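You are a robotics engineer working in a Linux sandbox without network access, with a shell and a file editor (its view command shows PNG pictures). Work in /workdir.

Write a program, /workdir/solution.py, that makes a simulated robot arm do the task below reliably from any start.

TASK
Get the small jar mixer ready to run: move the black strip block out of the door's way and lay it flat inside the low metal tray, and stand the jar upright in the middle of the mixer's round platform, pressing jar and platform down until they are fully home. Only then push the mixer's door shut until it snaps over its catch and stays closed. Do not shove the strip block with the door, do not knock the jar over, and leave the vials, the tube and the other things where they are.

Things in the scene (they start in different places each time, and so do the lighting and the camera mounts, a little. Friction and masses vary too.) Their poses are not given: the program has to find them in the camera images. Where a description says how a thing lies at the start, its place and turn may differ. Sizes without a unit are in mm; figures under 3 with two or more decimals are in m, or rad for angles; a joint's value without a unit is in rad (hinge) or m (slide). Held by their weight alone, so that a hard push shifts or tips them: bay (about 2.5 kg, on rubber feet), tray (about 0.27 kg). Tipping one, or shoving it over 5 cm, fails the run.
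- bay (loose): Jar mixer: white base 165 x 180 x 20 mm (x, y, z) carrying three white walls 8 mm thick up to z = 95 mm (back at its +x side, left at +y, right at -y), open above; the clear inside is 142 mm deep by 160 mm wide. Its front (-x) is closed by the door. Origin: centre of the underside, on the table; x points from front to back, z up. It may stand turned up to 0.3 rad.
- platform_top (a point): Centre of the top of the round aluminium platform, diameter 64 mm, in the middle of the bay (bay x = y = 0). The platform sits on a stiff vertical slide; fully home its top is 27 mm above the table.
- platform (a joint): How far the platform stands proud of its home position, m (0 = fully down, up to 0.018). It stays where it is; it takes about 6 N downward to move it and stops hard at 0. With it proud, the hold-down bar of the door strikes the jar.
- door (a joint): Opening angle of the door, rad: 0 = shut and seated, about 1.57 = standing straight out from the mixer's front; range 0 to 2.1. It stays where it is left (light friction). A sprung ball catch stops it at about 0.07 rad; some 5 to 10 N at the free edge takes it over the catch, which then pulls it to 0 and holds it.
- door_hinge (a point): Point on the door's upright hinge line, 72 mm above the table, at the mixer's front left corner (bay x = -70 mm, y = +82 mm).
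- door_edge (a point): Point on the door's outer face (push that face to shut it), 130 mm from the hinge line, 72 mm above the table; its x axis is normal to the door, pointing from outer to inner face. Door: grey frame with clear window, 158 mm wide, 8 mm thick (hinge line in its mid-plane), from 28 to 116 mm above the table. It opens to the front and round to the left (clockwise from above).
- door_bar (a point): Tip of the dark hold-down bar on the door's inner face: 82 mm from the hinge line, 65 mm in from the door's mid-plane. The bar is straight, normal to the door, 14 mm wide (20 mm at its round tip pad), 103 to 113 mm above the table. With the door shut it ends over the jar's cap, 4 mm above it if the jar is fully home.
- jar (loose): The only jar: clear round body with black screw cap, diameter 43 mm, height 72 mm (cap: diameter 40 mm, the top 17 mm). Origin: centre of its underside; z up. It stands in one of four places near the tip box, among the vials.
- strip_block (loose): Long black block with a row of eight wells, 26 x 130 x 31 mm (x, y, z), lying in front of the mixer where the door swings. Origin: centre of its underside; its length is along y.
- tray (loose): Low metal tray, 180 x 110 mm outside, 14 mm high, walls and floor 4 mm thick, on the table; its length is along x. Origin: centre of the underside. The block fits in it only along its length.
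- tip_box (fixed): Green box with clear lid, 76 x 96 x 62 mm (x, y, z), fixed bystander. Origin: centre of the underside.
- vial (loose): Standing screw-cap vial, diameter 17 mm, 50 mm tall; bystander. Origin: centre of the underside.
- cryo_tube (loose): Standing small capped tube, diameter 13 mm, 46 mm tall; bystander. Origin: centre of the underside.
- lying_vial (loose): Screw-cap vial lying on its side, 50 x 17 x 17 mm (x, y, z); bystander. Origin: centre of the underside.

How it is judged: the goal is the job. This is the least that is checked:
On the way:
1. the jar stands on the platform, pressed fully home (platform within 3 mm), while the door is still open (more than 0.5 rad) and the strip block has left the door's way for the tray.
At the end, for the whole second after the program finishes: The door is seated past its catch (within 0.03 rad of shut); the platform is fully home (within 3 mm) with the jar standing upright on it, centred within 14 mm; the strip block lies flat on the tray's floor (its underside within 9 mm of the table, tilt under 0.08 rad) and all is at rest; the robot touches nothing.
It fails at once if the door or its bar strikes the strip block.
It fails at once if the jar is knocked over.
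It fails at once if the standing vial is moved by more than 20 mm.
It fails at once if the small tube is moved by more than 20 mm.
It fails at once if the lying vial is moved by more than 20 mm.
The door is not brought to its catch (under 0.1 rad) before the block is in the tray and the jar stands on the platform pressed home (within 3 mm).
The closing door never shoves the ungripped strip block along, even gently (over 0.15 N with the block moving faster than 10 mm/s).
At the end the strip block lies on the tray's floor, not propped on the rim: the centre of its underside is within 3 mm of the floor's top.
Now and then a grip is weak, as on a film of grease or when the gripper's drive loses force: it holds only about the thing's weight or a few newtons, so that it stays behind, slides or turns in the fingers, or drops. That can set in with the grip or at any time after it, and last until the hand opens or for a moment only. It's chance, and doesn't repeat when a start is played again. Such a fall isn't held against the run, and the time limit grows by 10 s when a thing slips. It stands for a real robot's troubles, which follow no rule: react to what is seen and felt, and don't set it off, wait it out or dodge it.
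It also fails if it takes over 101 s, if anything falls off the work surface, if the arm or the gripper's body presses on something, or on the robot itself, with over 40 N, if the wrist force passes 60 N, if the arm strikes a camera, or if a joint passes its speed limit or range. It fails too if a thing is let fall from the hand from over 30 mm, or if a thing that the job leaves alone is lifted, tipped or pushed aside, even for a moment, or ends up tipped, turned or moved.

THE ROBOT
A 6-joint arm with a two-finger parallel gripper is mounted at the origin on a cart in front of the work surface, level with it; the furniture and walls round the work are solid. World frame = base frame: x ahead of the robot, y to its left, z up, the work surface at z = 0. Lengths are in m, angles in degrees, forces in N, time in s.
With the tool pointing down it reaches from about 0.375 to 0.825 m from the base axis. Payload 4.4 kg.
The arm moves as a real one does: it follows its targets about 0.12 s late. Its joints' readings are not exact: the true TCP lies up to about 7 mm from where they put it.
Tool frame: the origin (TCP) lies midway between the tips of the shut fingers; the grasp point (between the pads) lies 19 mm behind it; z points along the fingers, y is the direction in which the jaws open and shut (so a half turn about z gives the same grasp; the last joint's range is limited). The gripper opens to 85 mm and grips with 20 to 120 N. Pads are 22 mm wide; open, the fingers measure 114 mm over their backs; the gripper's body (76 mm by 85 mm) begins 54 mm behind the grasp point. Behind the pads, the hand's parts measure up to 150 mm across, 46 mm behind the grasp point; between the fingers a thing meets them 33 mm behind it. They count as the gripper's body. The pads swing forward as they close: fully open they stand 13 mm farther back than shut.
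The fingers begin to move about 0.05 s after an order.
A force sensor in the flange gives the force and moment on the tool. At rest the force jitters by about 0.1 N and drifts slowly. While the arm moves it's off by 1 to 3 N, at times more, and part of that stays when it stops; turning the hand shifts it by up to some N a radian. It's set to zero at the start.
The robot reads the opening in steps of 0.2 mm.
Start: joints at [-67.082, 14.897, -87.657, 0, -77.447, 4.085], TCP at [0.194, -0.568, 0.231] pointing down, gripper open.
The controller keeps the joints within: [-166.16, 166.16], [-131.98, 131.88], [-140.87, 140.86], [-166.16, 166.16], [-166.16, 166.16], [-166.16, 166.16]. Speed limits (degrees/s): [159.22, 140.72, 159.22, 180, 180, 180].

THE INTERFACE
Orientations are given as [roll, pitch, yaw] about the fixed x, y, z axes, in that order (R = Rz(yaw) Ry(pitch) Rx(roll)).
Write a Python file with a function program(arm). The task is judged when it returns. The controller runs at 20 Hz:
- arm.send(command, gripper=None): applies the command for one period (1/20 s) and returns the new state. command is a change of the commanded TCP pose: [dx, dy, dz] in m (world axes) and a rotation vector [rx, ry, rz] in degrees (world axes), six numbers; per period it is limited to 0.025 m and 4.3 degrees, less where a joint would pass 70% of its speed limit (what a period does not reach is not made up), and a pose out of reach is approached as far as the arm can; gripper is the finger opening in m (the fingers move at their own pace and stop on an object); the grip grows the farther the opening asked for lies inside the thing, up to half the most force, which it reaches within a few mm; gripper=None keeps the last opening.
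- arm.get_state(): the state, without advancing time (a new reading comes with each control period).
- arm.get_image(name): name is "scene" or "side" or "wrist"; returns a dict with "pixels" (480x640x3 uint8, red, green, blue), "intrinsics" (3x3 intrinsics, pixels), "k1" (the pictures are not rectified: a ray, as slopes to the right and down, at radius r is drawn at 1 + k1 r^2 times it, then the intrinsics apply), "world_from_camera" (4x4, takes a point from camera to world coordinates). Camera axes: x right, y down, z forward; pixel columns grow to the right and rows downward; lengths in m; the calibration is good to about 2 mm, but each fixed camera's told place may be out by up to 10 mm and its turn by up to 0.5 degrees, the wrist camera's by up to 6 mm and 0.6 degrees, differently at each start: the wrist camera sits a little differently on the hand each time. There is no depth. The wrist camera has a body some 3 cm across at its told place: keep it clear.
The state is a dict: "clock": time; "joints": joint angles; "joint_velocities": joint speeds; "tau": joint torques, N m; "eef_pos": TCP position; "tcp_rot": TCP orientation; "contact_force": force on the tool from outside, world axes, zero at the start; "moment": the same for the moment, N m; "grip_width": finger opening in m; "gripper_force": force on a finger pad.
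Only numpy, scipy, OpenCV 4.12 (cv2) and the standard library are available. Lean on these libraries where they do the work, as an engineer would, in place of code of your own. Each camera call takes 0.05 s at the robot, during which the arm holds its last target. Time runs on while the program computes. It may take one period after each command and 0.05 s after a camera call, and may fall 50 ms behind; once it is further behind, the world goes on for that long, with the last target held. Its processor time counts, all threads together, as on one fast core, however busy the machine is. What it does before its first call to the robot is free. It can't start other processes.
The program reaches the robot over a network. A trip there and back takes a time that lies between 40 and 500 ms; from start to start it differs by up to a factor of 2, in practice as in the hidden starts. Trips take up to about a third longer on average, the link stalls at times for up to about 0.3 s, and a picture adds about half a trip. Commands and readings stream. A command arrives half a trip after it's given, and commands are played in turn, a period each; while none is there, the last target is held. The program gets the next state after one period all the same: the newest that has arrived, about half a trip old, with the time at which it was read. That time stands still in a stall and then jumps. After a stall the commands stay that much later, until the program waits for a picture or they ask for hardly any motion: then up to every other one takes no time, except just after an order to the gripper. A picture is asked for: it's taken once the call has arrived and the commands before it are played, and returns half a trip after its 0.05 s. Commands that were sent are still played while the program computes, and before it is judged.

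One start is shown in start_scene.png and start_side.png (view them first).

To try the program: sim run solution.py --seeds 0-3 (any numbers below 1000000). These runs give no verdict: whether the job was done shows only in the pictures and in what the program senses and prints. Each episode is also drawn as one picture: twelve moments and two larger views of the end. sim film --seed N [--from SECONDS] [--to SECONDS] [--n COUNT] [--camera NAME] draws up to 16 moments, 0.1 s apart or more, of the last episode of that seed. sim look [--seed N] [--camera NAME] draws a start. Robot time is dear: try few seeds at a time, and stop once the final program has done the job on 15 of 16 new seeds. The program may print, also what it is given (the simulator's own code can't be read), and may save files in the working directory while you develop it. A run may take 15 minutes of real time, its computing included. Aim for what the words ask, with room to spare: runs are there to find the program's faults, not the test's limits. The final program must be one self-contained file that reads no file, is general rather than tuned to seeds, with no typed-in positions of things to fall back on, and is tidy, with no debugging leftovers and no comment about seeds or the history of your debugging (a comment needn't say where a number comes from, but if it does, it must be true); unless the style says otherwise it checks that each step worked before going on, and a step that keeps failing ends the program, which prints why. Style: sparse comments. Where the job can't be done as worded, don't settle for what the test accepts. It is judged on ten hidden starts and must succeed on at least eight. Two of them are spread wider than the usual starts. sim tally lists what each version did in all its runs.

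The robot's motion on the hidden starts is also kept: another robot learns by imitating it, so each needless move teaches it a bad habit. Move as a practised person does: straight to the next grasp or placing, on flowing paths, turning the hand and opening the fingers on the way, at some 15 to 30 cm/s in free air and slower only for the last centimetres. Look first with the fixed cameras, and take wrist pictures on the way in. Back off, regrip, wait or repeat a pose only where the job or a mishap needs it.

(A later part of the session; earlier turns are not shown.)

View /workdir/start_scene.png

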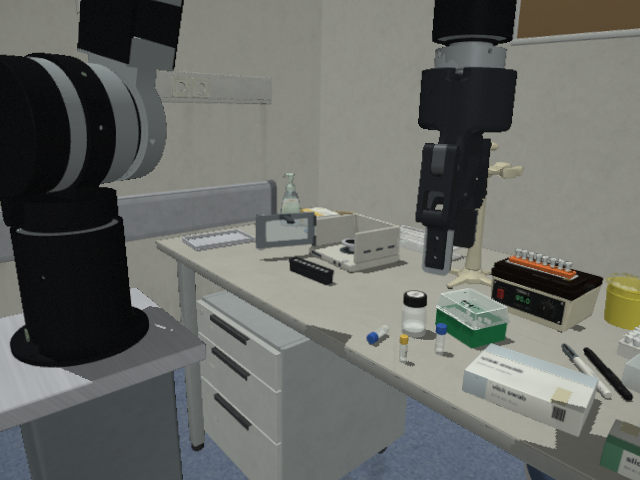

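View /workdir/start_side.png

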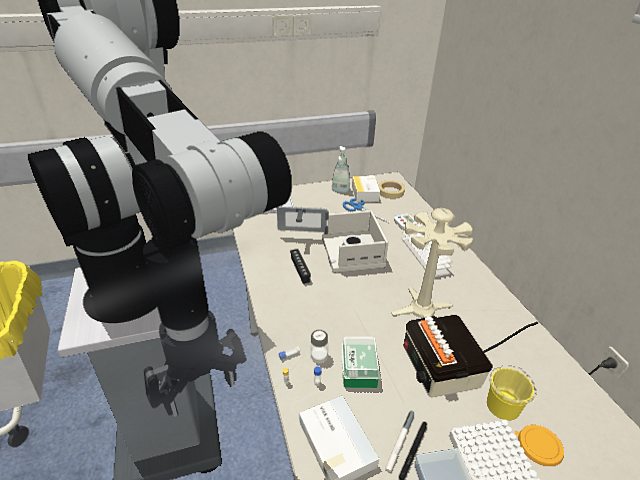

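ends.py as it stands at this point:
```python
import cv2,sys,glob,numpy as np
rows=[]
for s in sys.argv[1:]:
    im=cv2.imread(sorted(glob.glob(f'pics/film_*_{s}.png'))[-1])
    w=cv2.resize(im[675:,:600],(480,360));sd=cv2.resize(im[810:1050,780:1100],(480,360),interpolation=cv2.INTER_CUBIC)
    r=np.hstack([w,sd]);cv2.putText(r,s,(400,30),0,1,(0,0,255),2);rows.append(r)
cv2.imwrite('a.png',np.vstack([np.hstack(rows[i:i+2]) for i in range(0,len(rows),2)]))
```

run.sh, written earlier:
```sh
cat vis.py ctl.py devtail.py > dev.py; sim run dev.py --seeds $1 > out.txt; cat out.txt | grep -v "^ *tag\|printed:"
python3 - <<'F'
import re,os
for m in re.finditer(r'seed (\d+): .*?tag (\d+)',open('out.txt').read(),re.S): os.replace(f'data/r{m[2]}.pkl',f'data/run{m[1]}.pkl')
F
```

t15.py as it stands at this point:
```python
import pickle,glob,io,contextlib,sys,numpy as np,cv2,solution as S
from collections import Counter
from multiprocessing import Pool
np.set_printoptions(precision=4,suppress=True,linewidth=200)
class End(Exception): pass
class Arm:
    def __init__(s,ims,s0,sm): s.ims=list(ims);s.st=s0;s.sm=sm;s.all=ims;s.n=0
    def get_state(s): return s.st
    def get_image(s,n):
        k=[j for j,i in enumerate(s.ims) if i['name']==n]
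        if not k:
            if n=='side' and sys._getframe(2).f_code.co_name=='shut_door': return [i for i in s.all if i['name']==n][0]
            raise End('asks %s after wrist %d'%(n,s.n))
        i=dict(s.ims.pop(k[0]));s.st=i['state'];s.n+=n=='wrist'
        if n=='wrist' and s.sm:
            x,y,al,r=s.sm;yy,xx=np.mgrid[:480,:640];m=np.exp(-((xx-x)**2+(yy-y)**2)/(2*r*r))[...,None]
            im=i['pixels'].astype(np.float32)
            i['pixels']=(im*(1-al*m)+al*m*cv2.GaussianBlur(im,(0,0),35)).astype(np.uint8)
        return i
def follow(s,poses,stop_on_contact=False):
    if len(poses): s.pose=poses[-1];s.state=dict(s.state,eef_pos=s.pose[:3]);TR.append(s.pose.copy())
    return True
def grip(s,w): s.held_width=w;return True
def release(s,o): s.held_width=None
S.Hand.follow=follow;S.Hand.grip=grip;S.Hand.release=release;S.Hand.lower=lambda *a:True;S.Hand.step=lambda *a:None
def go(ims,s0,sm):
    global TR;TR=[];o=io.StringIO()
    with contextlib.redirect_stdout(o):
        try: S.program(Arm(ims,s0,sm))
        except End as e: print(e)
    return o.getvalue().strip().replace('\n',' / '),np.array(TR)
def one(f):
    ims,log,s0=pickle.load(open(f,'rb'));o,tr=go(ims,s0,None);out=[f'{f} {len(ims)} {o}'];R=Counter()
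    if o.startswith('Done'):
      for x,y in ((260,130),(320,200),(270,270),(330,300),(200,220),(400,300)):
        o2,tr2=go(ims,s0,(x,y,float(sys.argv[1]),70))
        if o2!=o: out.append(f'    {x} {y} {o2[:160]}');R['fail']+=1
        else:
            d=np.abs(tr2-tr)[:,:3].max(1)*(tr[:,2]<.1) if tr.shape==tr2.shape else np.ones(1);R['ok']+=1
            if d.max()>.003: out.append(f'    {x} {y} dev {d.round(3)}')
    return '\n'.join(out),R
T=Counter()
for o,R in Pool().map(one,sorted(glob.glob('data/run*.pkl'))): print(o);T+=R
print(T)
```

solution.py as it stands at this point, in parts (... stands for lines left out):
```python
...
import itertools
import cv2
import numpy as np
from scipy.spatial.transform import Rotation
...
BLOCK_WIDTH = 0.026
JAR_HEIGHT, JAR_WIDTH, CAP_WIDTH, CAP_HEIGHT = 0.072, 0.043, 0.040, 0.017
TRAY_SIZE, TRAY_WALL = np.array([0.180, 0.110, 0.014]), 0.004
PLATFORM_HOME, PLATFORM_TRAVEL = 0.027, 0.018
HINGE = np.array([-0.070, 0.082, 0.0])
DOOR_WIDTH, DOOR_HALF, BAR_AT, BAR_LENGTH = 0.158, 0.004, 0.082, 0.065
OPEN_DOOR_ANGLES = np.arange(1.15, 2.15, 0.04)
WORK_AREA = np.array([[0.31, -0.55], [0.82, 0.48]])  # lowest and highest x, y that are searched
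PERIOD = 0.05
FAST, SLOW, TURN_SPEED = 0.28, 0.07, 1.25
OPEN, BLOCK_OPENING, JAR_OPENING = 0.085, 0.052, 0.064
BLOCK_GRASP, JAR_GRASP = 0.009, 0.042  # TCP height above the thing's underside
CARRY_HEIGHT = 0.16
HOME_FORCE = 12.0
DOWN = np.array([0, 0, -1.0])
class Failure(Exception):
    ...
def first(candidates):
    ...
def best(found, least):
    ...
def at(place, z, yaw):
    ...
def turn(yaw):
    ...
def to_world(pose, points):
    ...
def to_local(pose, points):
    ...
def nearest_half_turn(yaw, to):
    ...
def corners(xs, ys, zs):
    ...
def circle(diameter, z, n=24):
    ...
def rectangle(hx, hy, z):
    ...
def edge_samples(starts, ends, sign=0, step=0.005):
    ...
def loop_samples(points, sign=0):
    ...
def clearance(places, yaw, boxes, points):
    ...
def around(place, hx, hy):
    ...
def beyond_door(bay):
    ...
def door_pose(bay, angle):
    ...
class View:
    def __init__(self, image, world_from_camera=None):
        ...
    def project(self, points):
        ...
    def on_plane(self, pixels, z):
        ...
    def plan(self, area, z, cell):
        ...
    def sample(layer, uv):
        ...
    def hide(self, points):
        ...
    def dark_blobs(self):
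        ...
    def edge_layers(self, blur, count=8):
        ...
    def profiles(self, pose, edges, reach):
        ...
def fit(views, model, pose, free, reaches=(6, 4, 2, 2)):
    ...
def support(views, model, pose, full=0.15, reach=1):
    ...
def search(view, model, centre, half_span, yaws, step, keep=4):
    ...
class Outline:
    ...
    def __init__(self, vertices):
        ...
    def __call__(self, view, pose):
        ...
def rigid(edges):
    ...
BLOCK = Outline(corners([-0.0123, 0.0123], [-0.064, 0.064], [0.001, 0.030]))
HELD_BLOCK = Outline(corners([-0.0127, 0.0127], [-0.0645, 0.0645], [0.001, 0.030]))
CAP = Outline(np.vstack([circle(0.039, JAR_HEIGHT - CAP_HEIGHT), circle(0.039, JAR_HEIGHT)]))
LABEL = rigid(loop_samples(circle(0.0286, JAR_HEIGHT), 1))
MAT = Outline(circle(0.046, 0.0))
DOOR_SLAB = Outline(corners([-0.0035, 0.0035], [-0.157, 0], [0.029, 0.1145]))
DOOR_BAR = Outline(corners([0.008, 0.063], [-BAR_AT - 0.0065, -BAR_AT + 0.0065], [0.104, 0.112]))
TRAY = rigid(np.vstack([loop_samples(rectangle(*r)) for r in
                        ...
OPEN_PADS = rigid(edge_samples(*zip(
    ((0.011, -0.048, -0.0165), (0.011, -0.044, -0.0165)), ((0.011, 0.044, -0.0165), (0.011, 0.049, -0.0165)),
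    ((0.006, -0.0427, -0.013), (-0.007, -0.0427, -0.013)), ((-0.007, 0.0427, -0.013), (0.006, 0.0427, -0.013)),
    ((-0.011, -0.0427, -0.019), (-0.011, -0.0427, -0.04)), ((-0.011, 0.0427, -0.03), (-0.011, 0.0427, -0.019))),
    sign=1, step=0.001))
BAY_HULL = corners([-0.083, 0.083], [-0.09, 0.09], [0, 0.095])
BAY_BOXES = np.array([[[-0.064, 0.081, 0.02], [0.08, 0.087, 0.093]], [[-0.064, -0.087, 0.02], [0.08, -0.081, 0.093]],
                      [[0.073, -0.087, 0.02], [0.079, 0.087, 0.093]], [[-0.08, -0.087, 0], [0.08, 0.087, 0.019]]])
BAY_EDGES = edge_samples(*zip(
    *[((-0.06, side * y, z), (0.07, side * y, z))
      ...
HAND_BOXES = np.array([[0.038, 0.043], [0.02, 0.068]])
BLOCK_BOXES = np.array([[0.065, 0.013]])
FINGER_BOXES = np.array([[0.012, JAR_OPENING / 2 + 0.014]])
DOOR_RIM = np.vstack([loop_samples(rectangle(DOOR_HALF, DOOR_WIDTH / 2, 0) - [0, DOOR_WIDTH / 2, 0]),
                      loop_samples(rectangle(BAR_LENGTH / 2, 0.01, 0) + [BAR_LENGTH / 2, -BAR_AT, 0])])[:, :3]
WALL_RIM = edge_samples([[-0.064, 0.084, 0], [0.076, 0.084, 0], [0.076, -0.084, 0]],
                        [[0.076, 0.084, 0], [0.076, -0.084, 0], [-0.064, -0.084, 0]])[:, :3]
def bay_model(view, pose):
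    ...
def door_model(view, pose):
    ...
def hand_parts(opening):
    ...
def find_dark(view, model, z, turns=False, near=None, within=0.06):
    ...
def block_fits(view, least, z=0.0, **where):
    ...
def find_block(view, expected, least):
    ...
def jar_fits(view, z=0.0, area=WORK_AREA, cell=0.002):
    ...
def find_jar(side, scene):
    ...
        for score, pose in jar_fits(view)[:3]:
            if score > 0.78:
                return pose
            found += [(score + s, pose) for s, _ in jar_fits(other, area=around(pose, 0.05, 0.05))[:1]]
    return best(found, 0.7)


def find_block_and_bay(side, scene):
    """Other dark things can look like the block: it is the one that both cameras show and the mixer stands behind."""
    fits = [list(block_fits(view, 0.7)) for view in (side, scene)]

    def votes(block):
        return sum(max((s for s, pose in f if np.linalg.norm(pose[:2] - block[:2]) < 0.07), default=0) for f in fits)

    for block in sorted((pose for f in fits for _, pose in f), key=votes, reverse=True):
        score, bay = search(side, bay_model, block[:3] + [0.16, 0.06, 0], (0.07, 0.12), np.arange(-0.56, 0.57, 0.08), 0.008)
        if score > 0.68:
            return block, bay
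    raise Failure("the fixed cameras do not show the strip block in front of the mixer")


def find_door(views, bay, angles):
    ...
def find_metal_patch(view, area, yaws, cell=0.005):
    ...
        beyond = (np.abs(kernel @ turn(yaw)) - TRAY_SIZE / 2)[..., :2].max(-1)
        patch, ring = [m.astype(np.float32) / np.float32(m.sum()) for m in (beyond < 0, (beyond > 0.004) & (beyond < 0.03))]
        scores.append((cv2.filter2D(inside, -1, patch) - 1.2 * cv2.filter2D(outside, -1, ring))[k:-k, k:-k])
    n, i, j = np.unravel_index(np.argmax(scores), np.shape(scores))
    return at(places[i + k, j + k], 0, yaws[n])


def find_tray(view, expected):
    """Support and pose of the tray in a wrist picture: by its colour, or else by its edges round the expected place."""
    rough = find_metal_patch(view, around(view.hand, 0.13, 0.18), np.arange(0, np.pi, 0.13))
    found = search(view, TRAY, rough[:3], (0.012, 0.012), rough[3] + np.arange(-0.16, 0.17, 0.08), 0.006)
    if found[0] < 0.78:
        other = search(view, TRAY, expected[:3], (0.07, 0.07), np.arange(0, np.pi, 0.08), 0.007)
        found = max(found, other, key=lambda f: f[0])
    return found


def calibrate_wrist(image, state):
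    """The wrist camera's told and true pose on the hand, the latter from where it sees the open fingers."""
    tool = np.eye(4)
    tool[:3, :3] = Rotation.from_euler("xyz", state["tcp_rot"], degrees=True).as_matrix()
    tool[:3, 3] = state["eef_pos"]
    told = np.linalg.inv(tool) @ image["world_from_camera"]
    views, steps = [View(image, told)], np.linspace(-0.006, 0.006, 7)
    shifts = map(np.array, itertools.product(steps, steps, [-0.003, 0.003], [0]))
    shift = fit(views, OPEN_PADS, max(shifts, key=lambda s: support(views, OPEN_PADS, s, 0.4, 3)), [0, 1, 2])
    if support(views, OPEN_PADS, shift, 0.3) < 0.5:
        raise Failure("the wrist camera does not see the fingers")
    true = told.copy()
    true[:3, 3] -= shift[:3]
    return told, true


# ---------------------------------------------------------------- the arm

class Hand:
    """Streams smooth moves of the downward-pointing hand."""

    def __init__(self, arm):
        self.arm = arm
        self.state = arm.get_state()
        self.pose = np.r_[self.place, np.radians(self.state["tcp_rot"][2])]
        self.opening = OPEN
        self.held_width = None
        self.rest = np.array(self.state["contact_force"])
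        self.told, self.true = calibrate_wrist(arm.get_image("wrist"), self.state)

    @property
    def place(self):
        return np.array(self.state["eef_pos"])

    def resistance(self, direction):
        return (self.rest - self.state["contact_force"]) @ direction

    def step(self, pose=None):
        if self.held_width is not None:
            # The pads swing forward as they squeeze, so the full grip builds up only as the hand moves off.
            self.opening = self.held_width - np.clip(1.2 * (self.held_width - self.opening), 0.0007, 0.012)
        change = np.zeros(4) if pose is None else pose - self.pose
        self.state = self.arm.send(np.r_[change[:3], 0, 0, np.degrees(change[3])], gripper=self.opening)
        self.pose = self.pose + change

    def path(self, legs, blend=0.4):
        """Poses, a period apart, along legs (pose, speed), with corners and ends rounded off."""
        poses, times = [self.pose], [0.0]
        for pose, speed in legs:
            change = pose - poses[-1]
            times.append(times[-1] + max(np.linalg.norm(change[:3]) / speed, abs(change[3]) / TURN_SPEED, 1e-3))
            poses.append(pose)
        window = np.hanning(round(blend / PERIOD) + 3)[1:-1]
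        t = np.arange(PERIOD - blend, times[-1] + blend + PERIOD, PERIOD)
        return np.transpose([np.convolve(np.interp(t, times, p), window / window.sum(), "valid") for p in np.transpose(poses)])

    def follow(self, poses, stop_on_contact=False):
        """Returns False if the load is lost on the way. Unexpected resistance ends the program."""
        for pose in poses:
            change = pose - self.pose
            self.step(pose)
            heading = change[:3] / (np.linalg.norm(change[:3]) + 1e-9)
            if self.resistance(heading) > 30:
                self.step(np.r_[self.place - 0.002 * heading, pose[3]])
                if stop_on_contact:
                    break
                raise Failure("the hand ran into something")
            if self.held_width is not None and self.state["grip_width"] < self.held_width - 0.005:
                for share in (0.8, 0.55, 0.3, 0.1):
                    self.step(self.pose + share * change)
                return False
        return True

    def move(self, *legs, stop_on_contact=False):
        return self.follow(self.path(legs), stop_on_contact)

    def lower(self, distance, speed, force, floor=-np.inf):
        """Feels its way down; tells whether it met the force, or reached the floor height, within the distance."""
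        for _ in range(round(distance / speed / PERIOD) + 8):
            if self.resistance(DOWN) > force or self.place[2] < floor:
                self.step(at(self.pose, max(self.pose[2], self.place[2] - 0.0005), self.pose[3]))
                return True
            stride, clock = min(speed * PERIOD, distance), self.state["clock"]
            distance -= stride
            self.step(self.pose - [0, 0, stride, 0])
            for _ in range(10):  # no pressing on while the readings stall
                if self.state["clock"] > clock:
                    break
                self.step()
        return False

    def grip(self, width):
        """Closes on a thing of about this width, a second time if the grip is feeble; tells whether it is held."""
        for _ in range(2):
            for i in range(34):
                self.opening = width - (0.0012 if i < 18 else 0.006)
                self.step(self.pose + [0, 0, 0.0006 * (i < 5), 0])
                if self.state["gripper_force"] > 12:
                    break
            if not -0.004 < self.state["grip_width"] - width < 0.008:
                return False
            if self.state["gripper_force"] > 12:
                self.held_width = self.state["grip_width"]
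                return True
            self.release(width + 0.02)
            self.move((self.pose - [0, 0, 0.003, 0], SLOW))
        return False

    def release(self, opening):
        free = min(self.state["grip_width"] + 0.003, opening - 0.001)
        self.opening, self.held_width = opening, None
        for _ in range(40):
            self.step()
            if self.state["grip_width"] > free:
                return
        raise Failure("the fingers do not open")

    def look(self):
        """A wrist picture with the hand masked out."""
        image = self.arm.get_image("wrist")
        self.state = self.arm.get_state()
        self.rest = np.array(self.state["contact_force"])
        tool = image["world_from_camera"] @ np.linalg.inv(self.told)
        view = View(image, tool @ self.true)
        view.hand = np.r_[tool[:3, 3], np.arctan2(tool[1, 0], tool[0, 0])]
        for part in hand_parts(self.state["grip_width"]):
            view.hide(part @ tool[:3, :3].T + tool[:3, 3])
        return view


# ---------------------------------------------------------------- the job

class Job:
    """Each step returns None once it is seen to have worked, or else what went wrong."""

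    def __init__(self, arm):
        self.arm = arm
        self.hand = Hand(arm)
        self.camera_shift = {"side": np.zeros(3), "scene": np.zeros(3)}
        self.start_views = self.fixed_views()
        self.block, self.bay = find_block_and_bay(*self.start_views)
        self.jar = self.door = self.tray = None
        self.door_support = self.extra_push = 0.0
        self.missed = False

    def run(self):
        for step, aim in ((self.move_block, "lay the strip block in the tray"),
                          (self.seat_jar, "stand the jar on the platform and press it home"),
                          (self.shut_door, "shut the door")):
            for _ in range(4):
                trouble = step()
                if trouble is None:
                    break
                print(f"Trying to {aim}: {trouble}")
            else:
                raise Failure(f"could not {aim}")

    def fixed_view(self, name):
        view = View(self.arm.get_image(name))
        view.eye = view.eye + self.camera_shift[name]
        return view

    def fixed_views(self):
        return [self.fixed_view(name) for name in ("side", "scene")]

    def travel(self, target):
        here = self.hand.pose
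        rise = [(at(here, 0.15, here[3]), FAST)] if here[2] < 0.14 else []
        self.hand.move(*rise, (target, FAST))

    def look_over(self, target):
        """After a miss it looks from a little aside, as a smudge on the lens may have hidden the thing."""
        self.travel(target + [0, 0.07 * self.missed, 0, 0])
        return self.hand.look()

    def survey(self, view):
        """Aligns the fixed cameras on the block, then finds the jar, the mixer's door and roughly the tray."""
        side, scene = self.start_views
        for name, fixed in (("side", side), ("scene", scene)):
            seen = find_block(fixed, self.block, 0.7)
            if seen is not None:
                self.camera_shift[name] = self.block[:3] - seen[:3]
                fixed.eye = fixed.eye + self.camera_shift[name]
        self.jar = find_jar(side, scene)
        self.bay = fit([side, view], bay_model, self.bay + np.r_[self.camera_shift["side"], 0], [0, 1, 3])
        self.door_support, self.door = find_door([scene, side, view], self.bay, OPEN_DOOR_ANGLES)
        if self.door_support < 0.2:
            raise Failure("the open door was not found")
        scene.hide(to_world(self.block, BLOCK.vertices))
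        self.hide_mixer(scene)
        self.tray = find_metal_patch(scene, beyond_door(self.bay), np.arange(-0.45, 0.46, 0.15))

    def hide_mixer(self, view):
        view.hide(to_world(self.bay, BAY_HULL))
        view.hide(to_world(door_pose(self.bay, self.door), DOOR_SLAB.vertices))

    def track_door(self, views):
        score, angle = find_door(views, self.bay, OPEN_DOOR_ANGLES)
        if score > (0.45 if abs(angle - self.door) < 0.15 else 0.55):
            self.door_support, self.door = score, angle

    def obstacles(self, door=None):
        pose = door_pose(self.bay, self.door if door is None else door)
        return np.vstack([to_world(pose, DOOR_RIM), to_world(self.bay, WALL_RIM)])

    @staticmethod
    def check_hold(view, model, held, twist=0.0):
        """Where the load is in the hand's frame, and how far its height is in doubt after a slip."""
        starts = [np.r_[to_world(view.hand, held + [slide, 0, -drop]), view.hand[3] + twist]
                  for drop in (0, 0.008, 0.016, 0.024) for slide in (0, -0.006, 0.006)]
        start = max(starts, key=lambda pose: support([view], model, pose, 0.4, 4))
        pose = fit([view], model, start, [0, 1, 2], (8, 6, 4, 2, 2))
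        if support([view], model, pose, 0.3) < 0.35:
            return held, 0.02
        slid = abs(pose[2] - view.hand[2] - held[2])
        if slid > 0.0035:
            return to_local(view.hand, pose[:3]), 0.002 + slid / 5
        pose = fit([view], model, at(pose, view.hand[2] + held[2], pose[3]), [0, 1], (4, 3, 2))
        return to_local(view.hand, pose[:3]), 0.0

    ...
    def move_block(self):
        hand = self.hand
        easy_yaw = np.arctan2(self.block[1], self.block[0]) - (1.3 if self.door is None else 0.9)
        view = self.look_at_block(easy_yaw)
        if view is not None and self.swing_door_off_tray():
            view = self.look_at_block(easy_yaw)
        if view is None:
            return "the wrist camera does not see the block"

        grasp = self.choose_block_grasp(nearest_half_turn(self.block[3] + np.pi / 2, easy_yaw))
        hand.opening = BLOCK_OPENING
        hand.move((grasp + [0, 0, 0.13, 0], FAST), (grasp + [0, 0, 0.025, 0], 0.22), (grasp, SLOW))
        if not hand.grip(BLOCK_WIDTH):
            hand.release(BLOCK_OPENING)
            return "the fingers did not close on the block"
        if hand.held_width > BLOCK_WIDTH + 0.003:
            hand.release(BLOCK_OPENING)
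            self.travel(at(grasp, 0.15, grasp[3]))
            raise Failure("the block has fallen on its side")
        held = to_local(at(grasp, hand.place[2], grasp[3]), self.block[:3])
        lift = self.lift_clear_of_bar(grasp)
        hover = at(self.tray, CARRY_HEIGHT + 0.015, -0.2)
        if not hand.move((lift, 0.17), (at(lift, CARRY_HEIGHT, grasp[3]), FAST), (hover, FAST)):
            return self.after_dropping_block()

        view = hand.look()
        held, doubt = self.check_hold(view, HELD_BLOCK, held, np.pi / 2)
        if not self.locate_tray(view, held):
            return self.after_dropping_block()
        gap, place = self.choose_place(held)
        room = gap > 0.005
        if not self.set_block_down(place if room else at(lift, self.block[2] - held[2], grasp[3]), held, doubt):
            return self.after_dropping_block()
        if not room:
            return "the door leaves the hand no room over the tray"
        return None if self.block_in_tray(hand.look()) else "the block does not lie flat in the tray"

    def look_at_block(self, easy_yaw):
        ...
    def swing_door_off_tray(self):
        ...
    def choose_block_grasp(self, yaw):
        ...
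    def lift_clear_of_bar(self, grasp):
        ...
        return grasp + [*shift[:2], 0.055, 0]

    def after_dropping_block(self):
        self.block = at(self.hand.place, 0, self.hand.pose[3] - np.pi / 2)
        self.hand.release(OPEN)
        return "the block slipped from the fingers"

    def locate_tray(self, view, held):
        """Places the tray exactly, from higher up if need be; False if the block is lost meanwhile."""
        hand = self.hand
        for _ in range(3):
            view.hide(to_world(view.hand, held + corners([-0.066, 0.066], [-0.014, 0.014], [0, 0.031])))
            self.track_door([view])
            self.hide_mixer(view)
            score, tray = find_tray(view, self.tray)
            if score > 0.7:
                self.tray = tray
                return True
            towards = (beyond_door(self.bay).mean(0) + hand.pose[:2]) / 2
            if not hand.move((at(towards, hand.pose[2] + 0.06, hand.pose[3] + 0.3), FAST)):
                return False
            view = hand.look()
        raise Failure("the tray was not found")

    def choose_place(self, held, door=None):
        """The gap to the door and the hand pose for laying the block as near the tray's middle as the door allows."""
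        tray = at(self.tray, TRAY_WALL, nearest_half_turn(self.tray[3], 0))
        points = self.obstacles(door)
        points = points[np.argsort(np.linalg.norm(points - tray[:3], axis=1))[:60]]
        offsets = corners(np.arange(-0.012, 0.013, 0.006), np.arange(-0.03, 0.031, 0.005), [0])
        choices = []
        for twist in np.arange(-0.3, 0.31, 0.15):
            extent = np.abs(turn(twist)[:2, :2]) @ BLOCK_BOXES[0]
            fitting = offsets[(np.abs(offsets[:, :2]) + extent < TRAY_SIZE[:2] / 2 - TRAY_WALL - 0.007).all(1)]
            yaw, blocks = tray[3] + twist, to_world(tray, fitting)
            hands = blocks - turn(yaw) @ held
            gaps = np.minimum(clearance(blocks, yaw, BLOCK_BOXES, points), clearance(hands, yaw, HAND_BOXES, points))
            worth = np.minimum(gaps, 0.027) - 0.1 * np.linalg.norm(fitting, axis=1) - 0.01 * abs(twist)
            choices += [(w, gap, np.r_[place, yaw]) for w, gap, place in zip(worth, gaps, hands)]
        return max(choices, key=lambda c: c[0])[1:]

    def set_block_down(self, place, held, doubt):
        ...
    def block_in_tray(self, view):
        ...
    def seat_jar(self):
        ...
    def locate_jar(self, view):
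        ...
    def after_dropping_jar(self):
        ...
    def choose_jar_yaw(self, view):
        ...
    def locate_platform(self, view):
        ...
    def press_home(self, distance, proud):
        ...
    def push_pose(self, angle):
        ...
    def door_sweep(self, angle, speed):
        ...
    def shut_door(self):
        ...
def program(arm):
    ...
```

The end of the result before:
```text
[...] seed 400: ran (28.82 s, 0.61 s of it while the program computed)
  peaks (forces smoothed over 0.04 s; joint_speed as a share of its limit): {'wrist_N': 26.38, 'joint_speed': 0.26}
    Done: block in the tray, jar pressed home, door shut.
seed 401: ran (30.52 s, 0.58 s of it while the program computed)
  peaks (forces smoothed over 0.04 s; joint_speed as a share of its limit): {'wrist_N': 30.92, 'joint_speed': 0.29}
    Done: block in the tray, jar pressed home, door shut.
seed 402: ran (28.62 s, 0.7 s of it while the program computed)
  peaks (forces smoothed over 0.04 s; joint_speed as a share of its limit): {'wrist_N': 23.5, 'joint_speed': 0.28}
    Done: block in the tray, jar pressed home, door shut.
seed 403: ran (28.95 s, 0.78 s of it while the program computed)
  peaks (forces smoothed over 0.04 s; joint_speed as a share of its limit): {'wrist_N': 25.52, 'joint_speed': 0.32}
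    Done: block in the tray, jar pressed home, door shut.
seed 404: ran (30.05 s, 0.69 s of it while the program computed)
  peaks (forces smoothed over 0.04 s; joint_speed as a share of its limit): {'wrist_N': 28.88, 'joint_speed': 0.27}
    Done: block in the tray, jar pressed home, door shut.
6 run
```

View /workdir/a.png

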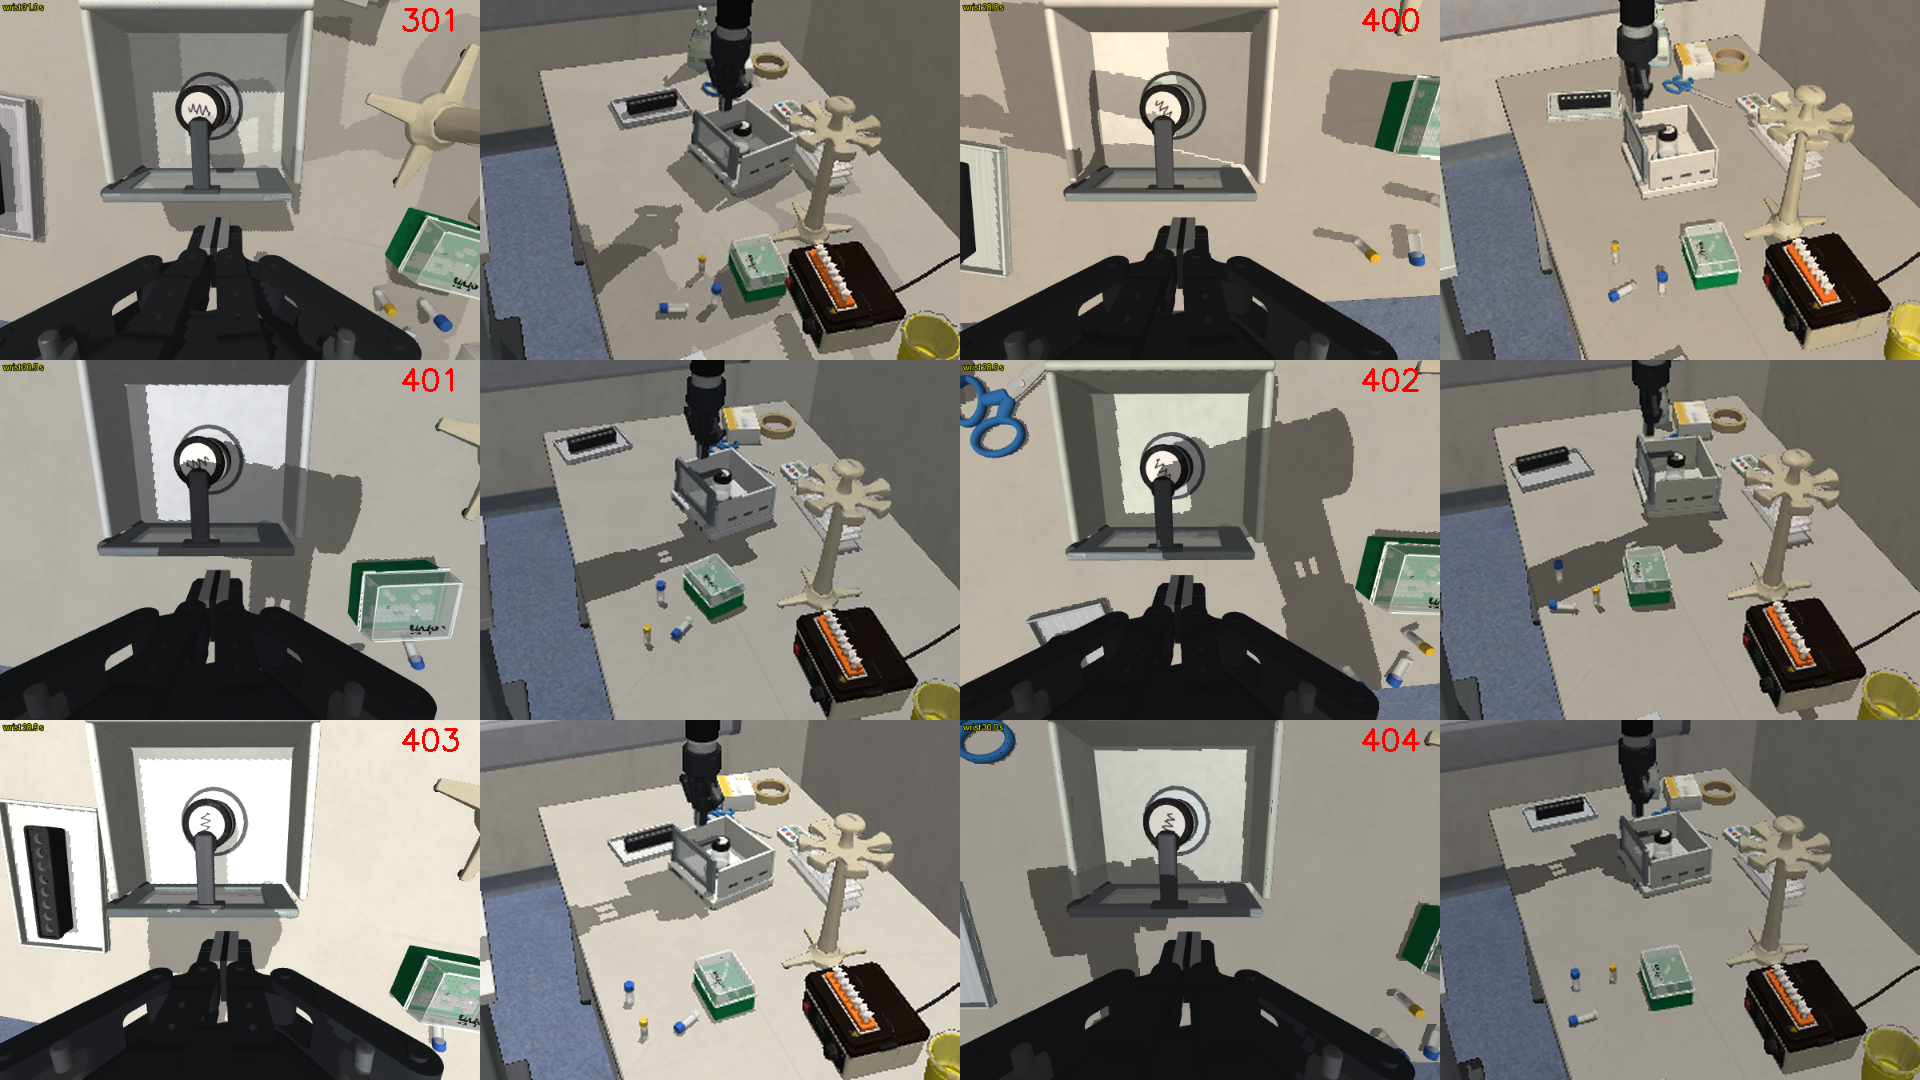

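```bash
cd /workdir && sim run solution.py --seeds 405-410 | grep -v "printed:\|drawn"; python3 ends.py 405 406 407 408 409 410
```

View /workdir/a.png

```text
seed 405: ran (30.41 s, 0.38 s of it while the program computed)
  peaks (forces smoothed over 0.04 s; joint_speed as a share of its limit): {'wrist_N': 28.81, 'joint_speed': 0.3}
    Done: block in the tray, jar pressed home, door shut.
seed 406: ran (30.31 s, 0.75 s of it while the program computed)
  peaks (forces smoothed over 0.04 s; joint_speed as a share of its limit): {'wrist_N': 25.97, 'joint_speed': 0.25}
    Done: block in the tray, jar pressed home, door shut.
seed 407: ran (30.29 s, 0.82 s of it while the program computed)
  peaks (forces smoothed over 0.04 s; joint_speed as a share of its limit): {'wrist_N': 31.55, 'joint_speed': 0.27}
    Done: block in the tray, jar pressed home, door shut.
seed 408: ran (13.45 s, 1.12 s of it while the program computed)
  peaks (forces smoothed over 0.04 s; joint_speed as a share of its limit): {'wrist_N': 21.1, 'joint_speed': 0.3}
    Stopped: the tray was not found
seed 409: ran (31.93 s, 1.11 s of it while the program computed)
  peaks (forces smoothed over 0.04 s; joint_speed as a share of its limit): {'wrist_N': 22.37, 'joint_speed': 0.33}
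    Done: block in the tray, jar pressed home, door shut.
seed 410: ran (29.53 s, 0.53 s of it while the program computed)
  peaks (forces smoothed over 0.04 s; joint_speed as a share of its limit): {'wrist_N': 28.63, 'joint_speed': 0.24}
    Done: block in the tray, jar pressed home, door shut.
6 run
```

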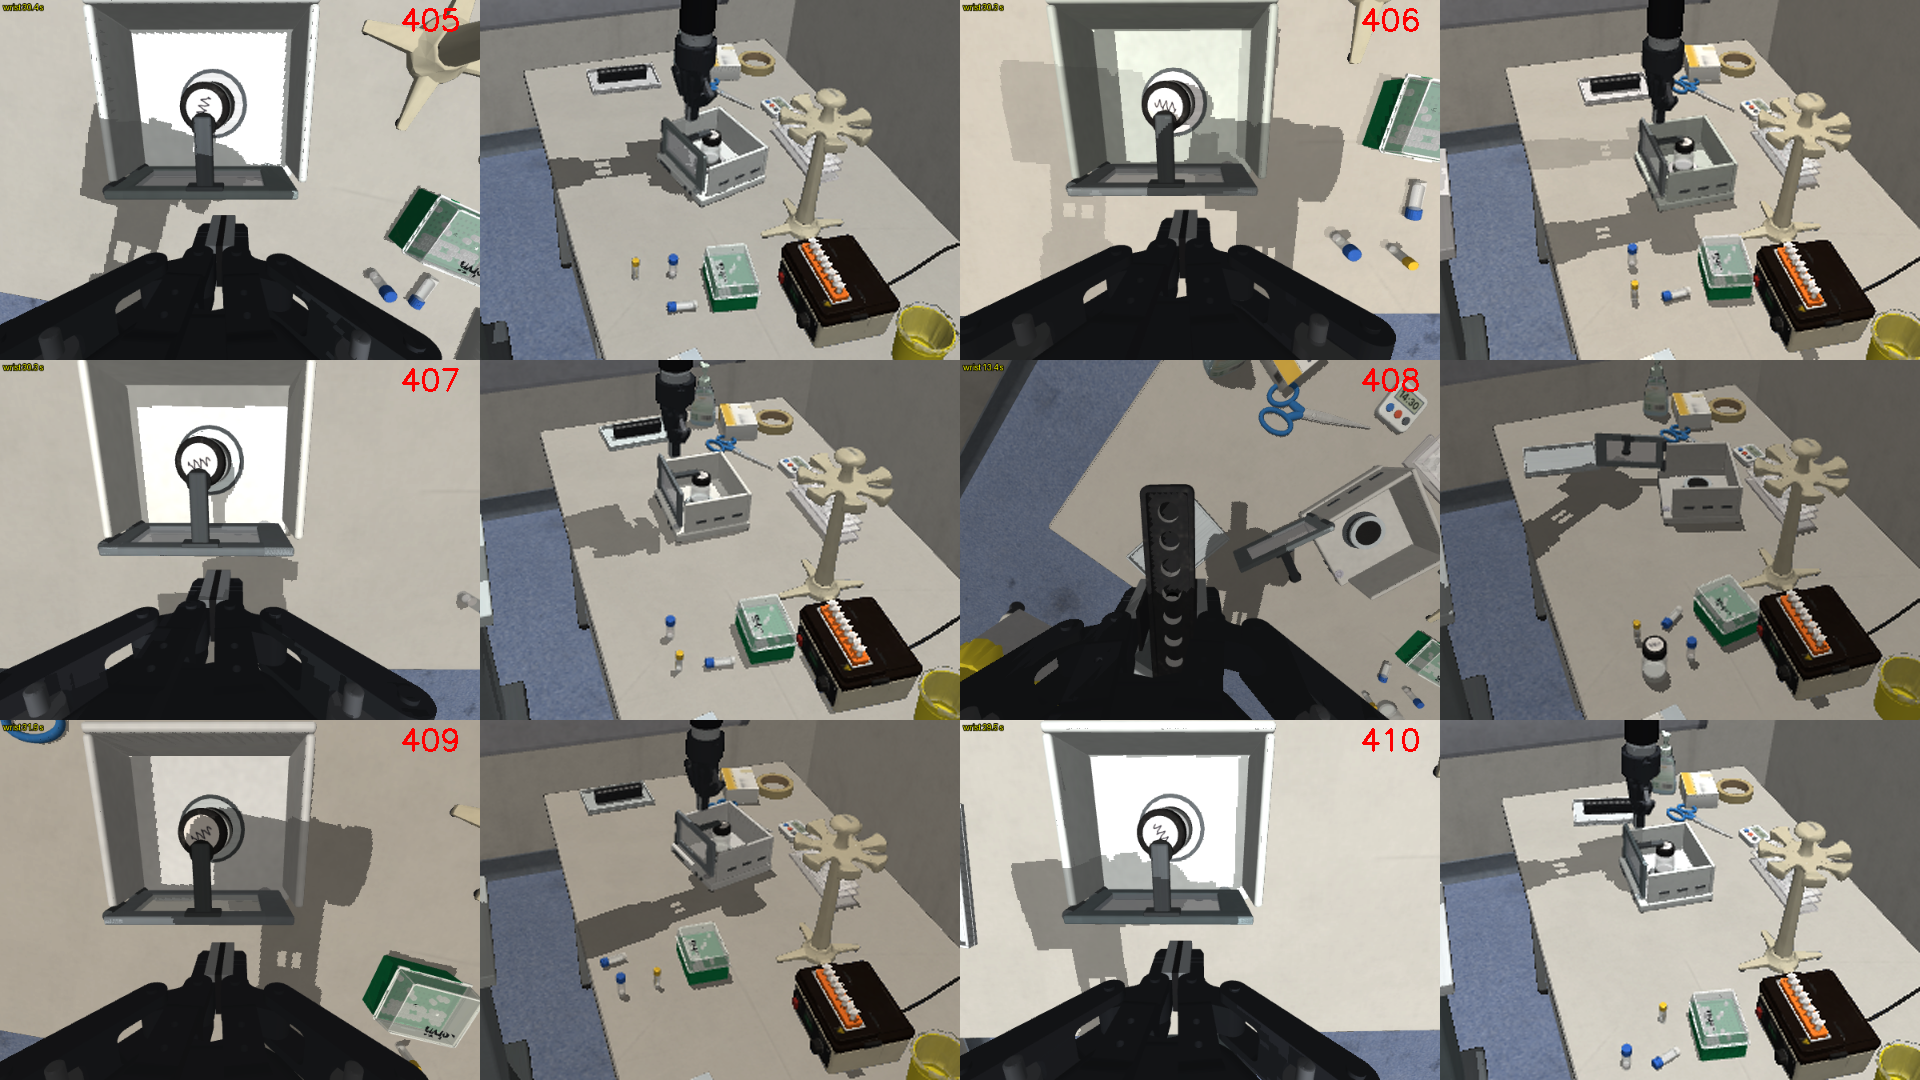

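```bash
cd /workdir && bash run.sh 408; cat > t19.py <<'E'
import sys
src=open('t15.py').read().split('def one')[0];exec(src)
def draw(im,v,model,pose,col):
    for u in v.project(S.to_world(pose,model(v,pose)[::2,:3])): cv2.circle(im,tuple((u*8).astype(int)),7,col,-1,cv2.LINE_AA,3)
T=[];_ft=S.find_tray
def ft(view,exp):
    r=_ft(view,exp);rough=S.find_metal_patch(view,S.around(view.hand,.13,.18),np.arange(0,np.pi,.13));print(exp,rough,r,view.hand,file=sys.stderr)
    im=(view.rgb[...,::-1]*(.6+.4*view.clear[...,None])).astype(np.uint8);T.append(im.copy());draw(im,view,S.TRAY,r[1],(0,0,255));draw(im,view,S.TRAY,exp,(0,255,0));T.append(im);return r
S.find_tray=ft
ims,log,s0=pickle.load(open('data/run408.pkl','rb'));print(go(ims,s0,None)[0])
T+=[ims[1]['pixels'][...,::-1],ims[2]['pixels'][...,::-1]]
cv2.imwrite('a.png',np.vstack([np.hstack(T[i:i+2]) for i in range(0,len(T),2)]))
E
python3 t19.py
```

View /workdir/a.png

```text
seed 408: ran (13.76 s, 1.48 s of it while the program computed)
  peaks : {'wrist_N': 22.3, 'joint_speed': 0.3}
    . survey (([ 0.7152,  0.0223,  0.    , -0.2565]), (1.66), 0.73, ([ 0.465 ,  0.2873,  0.    , -0.15  ]))
    Stopped: the tray was not found
seed 408 drawn, picture: /workdir/pics/film_70_408.png
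1 run
Stopped: the tray was not found
[ 0.465   0.2873  0.     -0.15  ] [0.4555 0.2631 0.     2.99  ] (np.float64(0.6974446822185906), array([0.4555, 0.2636, 0.    , 2.9978])) [ 0.4655  0.2831  0.177  -0.2133]
[ 0.465   0.2873  0.     -0.15  ] [0.4589 0.2637 0.     2.99  ] (np.float32(0.47754368), array([0.4586, 0.2653, 0.    , 2.9754])) [0.5089 0.2987 0.2351 0.094 ]
[ 0.465   0.2873  0.     -0.15  ] [0.4546 0.2618 0.     2.99  ] (np.float32(0.41883627), array([ 0.4589,  0.2673,  0.    , -0.143 ])) [0.5296 0.2968 0.2961 0.3821]
```

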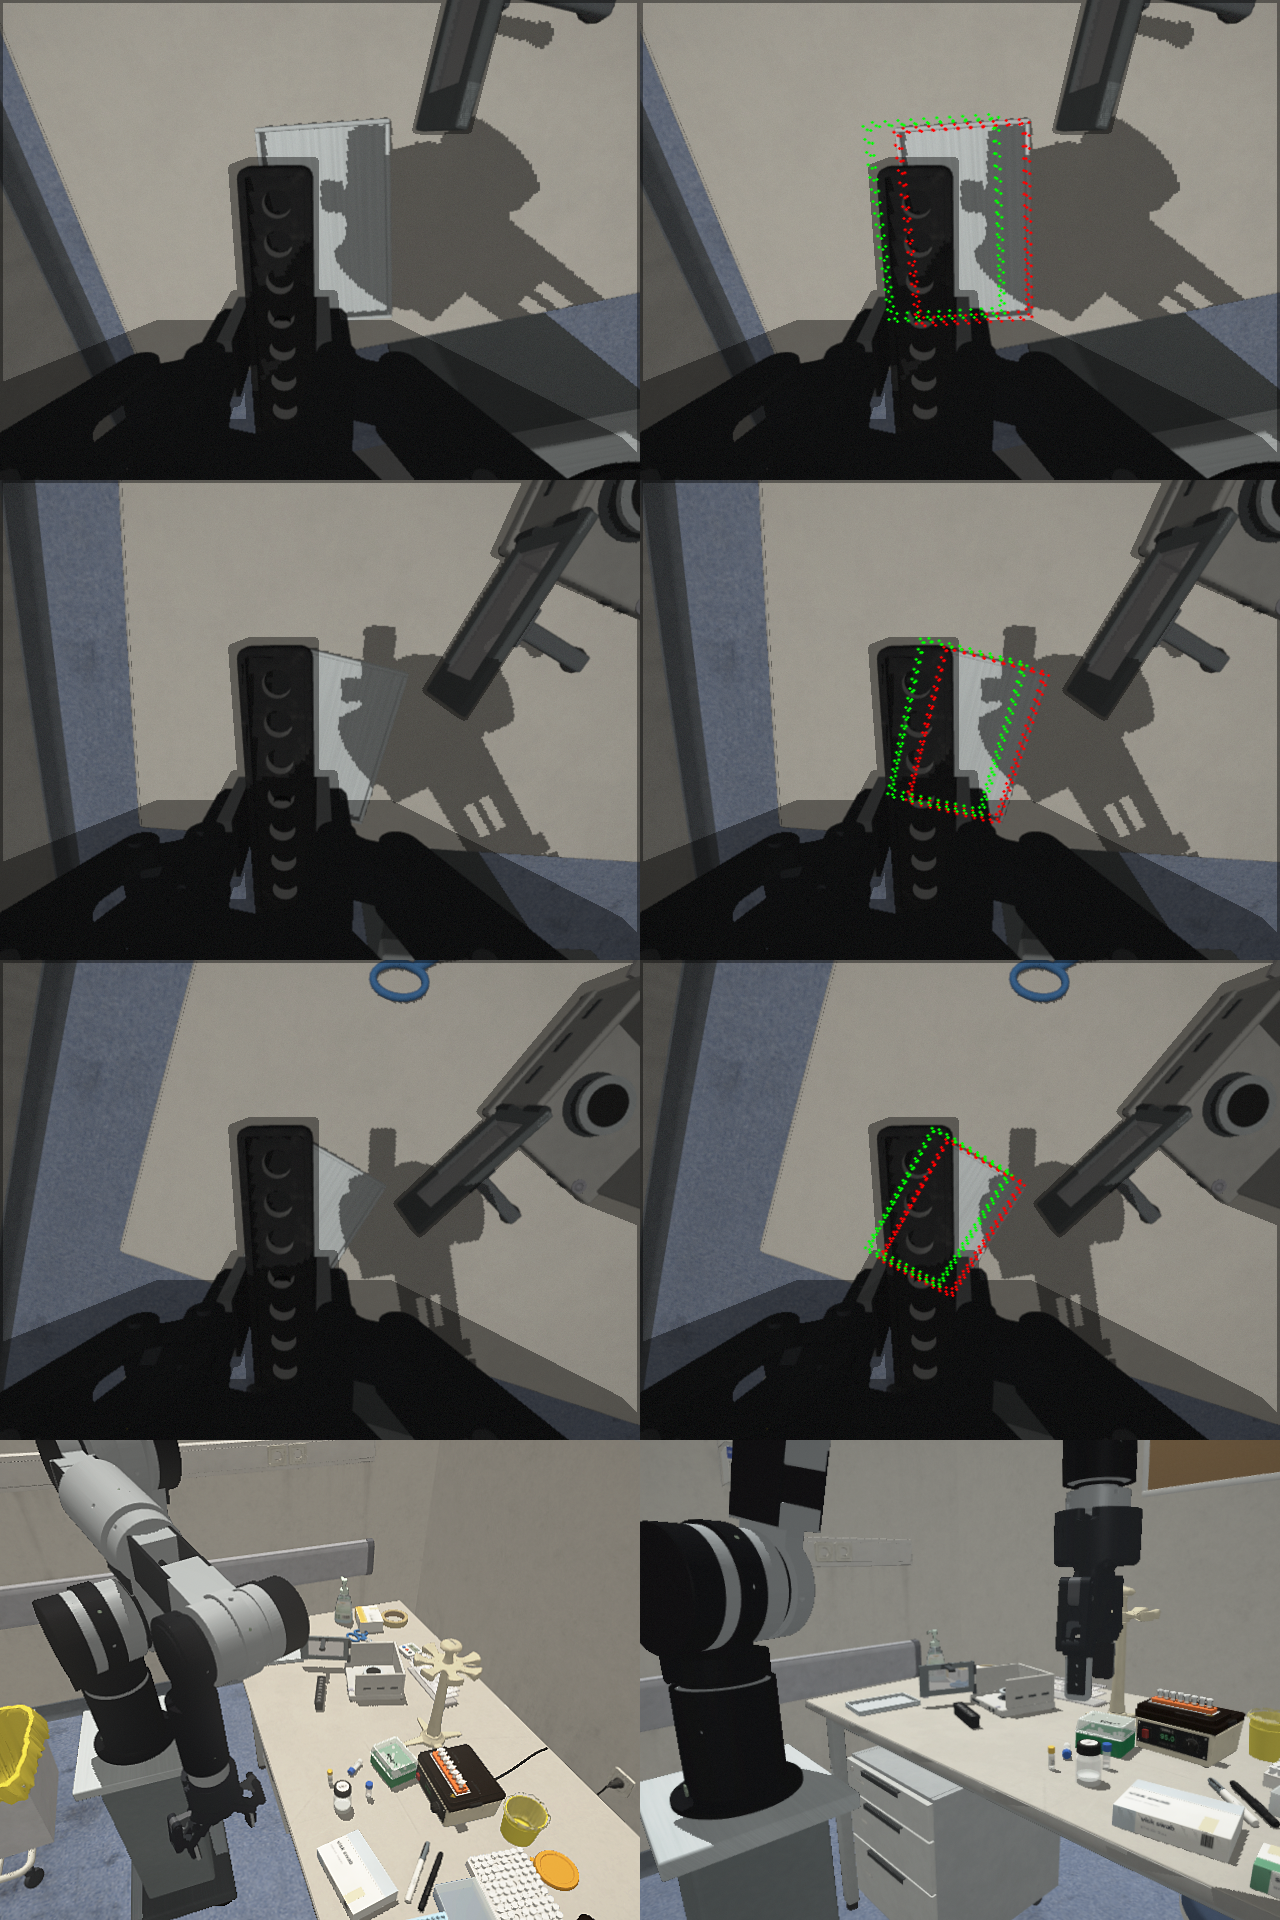

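```bash
cd /workdir && python3 - <<'E'
s=open('solution.py').read()
def rep(a,b):
    global s
    assert s.count(a)==1,a
    s=s.replace(a,b)
i,j=s.index('def find_tray'),s.index('def calibrate_wrist')
s=s[:i]+'''def find_tray(view, expected):
    """The tray's likeliest pose in a wrist picture, and whether it is sure: faint edges do if the colour agrees."""
    patch = find_metal_patch(view, around(view.hand, 0.13, 0.18), np.arange(0, np.pi, 0.13))
    found = search(view, TRAY, patch[:3], (0.012, 0.012), patch[3] + np.arange(-0.16, 0.17, 0.08), 0.006)
    if found[0] < 0.78:
        other = search(view, TRAY, expected[:3], (0.07, 0.07), np.arange(0, np.pi, 0.08), 0.007)
        found = max(found, other, key=lambda f: f[0])
    score, tray = found
    return tray, score > (0.45 if np.linalg.norm(tray[:2] - patch[:2]) < 0.01 else 0.7)


'''+s[j:]
i,j=s.index('    def locate_tray'),s.index('    def choose_place')
s=s[:i]+'''    def locate_tray(self, view, held):
        """Places the tray exactly, from higher up and farther back if need be; False if the block is lost meanwhile."""
        hand, area = self.hand, beyond_door(self.bay)
        for looks in itertools.count(1):
            view.hide(to_world(view.hand, held + corners([-0.066, 0.066], [-0.014, 0.014], [0, 0.031])))
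            self.track_door([view])
            self.hide_mixer(view)
            tray, sure = find_tray(view, self.tray)
            if sure:
                self.tray = tray
                return True
            if looks == 3:
                raise Failure("the tray was not found")
            aim = tray[:2] if looks == 1 else area.mean(0)
            if not hand.move((at(np.clip(aim - [0.08, 0], *area), hand.pose[2] + 0.04, hand.pose[3]), FAST)):
                return False
            view = hand.look()

'''+s[j:]
open('solution.py','w').write(s)
E
cat > t20.py <<'E'
import sys
exec(open('t15.py').read().split('def one')[0])
_s=S.support;_se=S.search;_fd=S.find_dark;_ft=S.find_tray;_jf=S.jar_fits
def sup(*a,**k):
    r=_s(*a,**k);n=sys._getframe(1).f_code.co_name
    if n in('calibrate_wrist','check_hold','shut_door','find_door'): M.append(f'{n[:7]} {r:.2f}')
    return r
def se(*a,**k):
    r=_se(*a,**k);n=sys._getframe(1).f_code.co_name
    if n in('find_block_and_bay','find_tray'): M.append(f'{n[5:9]} {r[0]:.2f}'+(f'({np.linalg.norm(r[1][:2]-a[2][:2])*1e3:.0f})' if n=='find_tray' else ''))
    return r
def fd(v,m,*a,**k):
    r=_fd(v,m,*a,**k)
    if m is S.MAT: M.append('MAT %.2f'%(r[0][0] if r else 0))
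    return r
def jf(v,*a,**k):
    r=_jf(v,*a,**k)
    if v.hand is not None: M.append('JAR '+'/'.join('%.2f'%x[0] for x in r[:2]))
    return r
S.support=sup;S.search=se;S.find_dark=fd;S.jar_fits=jf
for f in sorted(glob.glob('data/run*.pkl')):
    ims,log,s0=pickle.load(open(f,'rb'));M=[];o=go(ims,s0,None)[0];print(f[8:-4],o[:4],' | '.join(M).replace('find_do','d').replace('check_h','h').replace('calibra','pads')[:230])
E
python3 t20.py
```

```text
10 Done pads 0.93 | bloc 0.92 | d 0.79 | h 0.95 | d 0.43 | tray 0.89(2) | d 0.60 | JAR 0.99/0.05 | h 1.00 | MAT 1.00 | JAR 1.00/0.06 | d 0.72 | shut_do 0.84
100 Done pads 0.93 | bloc 0.99 | d 0.77 | d 0.49 | h 0.89 | d 0.28 | tray 0.86(7) | d 0.23 | JAR 0.92/0.04 | h 1.00 | MAT 1.00 | JAR 0.97/0.09 | d 0.92 | d 0.68 | shut_do 0.65
103 Done pads 0.95 | bloc 0.99 | d 0.78 | h 0.92 | d 0.62 | tray 0.89(5) | d 0.24 | JAR 1.00/0.02 | h 1.00 | MAT 0.99 | JAR 0.99/0.08 | d 0.70 | shut_do 0.70
11 Done pads 0.94 | bloc 0.90 | d 0.86 | h 0.94 | d 0.68 | tray 0.88(5) | d 0.51 | JAR 1.00/0.08 | h 1.00 | MAT 1.00 | JAR 1.00/0.03 | d 0.90 | d 0.70 | shut_do 0.69
118 Done pads 0.94 | bloc 1.00 | d 0.72 | h 0.96 | d 0.44 | tray 0.90(3) | d 0.40 | JAR 1.00/0.09 | h 1.00 | MAT 1.00 | JAR 1.00/0.07 | d 0.83 | shut_do 0.81
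12 Tryi pads 0.94 | bloc 1.00 | d 0.70 | h 0.87 | d 0.57 | tray 0.97(2) | d 0.63 | h 0.12 | d 0.00 | tray 0.66(17) | tray 0.00(99) | d 0.39 | tray 0.01(17) | tray 0.33(12) | d 0.53 | tray 0.01(12) | tray 0.10(59)
124 Done pads 0.95 | bloc 1.00 | d 0.66 | h 0.89 | d 0.31 | tray 0.92(5) | d 0.26 | JAR 1.00/0.26 | h 1.00 | MAT 1.00 | JAR 0.98/0.10 | d 0.74 | shut_do 0.73
13 Done pads 0.93 | bloc 1.00 | d 0.93 | h 0.93 | d 0.61 | tray 0.98(2) | d 0.67 | JAR 1.00/0.10 | h 1.00 | MAT 1.00 | JAR 1.00/0.07 | d 0.77 | shut_do 0.76
136 asks pads 0.97 | bloc 1.00 | d 0.76 | h 0.94 | d 0.56 | tray 0.90(6) | d 0.34 | JAR 1.00/0.07 | h 1.00 | MAT 1.00 | JAR 0.98/0.11
14 Done pads 0.93 | bloc 0.99 | d 0.82 | h 0.34 | d 0.30 | tray 0.41(7) | tray 0.02(86) | d 0.70 | tray 0.80(1) | d 0.62 | JAR 1.00/0.01 | h 1.00 | MAT 0.95 | JAR 0.97/0.12 | d 0.59 | shut_do 0.68
15 Done pads 0.95 | bloc 0.99 | d 0.91 | h 0.95 | d 0.28 | tray 0.91(5) | d 0.22 | JAR 1.00/0.04 | h 1.00 | MAT 1.00 | JAR 0.96/0.06 | d 0.72 | shut_do 0.76
16 Done pads 0.93 | bloc 1.00 | d 0.86 | h 0.89 | d 0.64 | tray 0.88(2) | d 0.47 | JAR 0.98/0.08 | h 1.00 | MAT 1.00 | JAR 0.93/0.09 | d 0.84 | d 0.71 | shut_do 0.69
17 Done pads 0.93 | bloc 0.99 | d 0.92 | h 0.85 | d 0.67 | tray 0.89(1) | d 0.42 | JAR 1.00/0.07 | h 1.00 | MAT 1.00 | JAR 1.00/0.14 | d 0.69 | shut_do 0.70
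301 asks pads 0.93 | bloc 0.92 | d 0.88
408 Tryi pads 0.97 | bloc 0.93 | d 0.73 | h 0.95 | d 0.70 | tray 0.70(0) | tray 0.68(24)
5 Tryi pads 0.99 | bloc 1.00 | d 0.92 | h 0.87 | d 0.09 | tray 0.89(2) | d 0.08 | JAR 1.00/0.08 | h 1.00 | MAT 1.00 | JAR 1.00/0.04 | d 0.69 | shut_do 0.81
6 Done pads 0.94 | bloc 1.00 | d 0.85 | d 0.80 | h 0.89 | d 0.66 | tray 0.91(3) | d 0.62 | JAR 1.00/0.05 | h 1.00 | MAT 1.00 | JAR 1.00/0.12 | d 0.73 | shut_do 0.69
7 Done pads 0.97 | bloc 1.00 | d 0.82 | h 0.98 | d 0.71 | tray 0.93(3) | d 0.72 | JAR 1.00/0.12 | h 1.00 | MAT 1.00 | JAR 1.00/0.23 | d 0.83 | shut_do 0.83
8 Done pads 0.95 | bloc 0.99 | d 0.62 | h 0.98 | d 0.46 | tray 0.95(1) | d 0.42 | JAR 1.00/0.18 | h 1.00 | MAT 1.00 | JAR 1.00/0.15 | d 0.47 | d 0.86 | shut_do 0.86
9 Done pads 0.94 | bloc 0.99 | d 0.91 | h 0.92 | d 0.00 | tray 0.90(2) | d 0.04 | JAR 0.98/0.06 | h 1.00 | MAT 1.00 | JAR 0.97/0.03 | d 0.68 | shut_do 0.66
```

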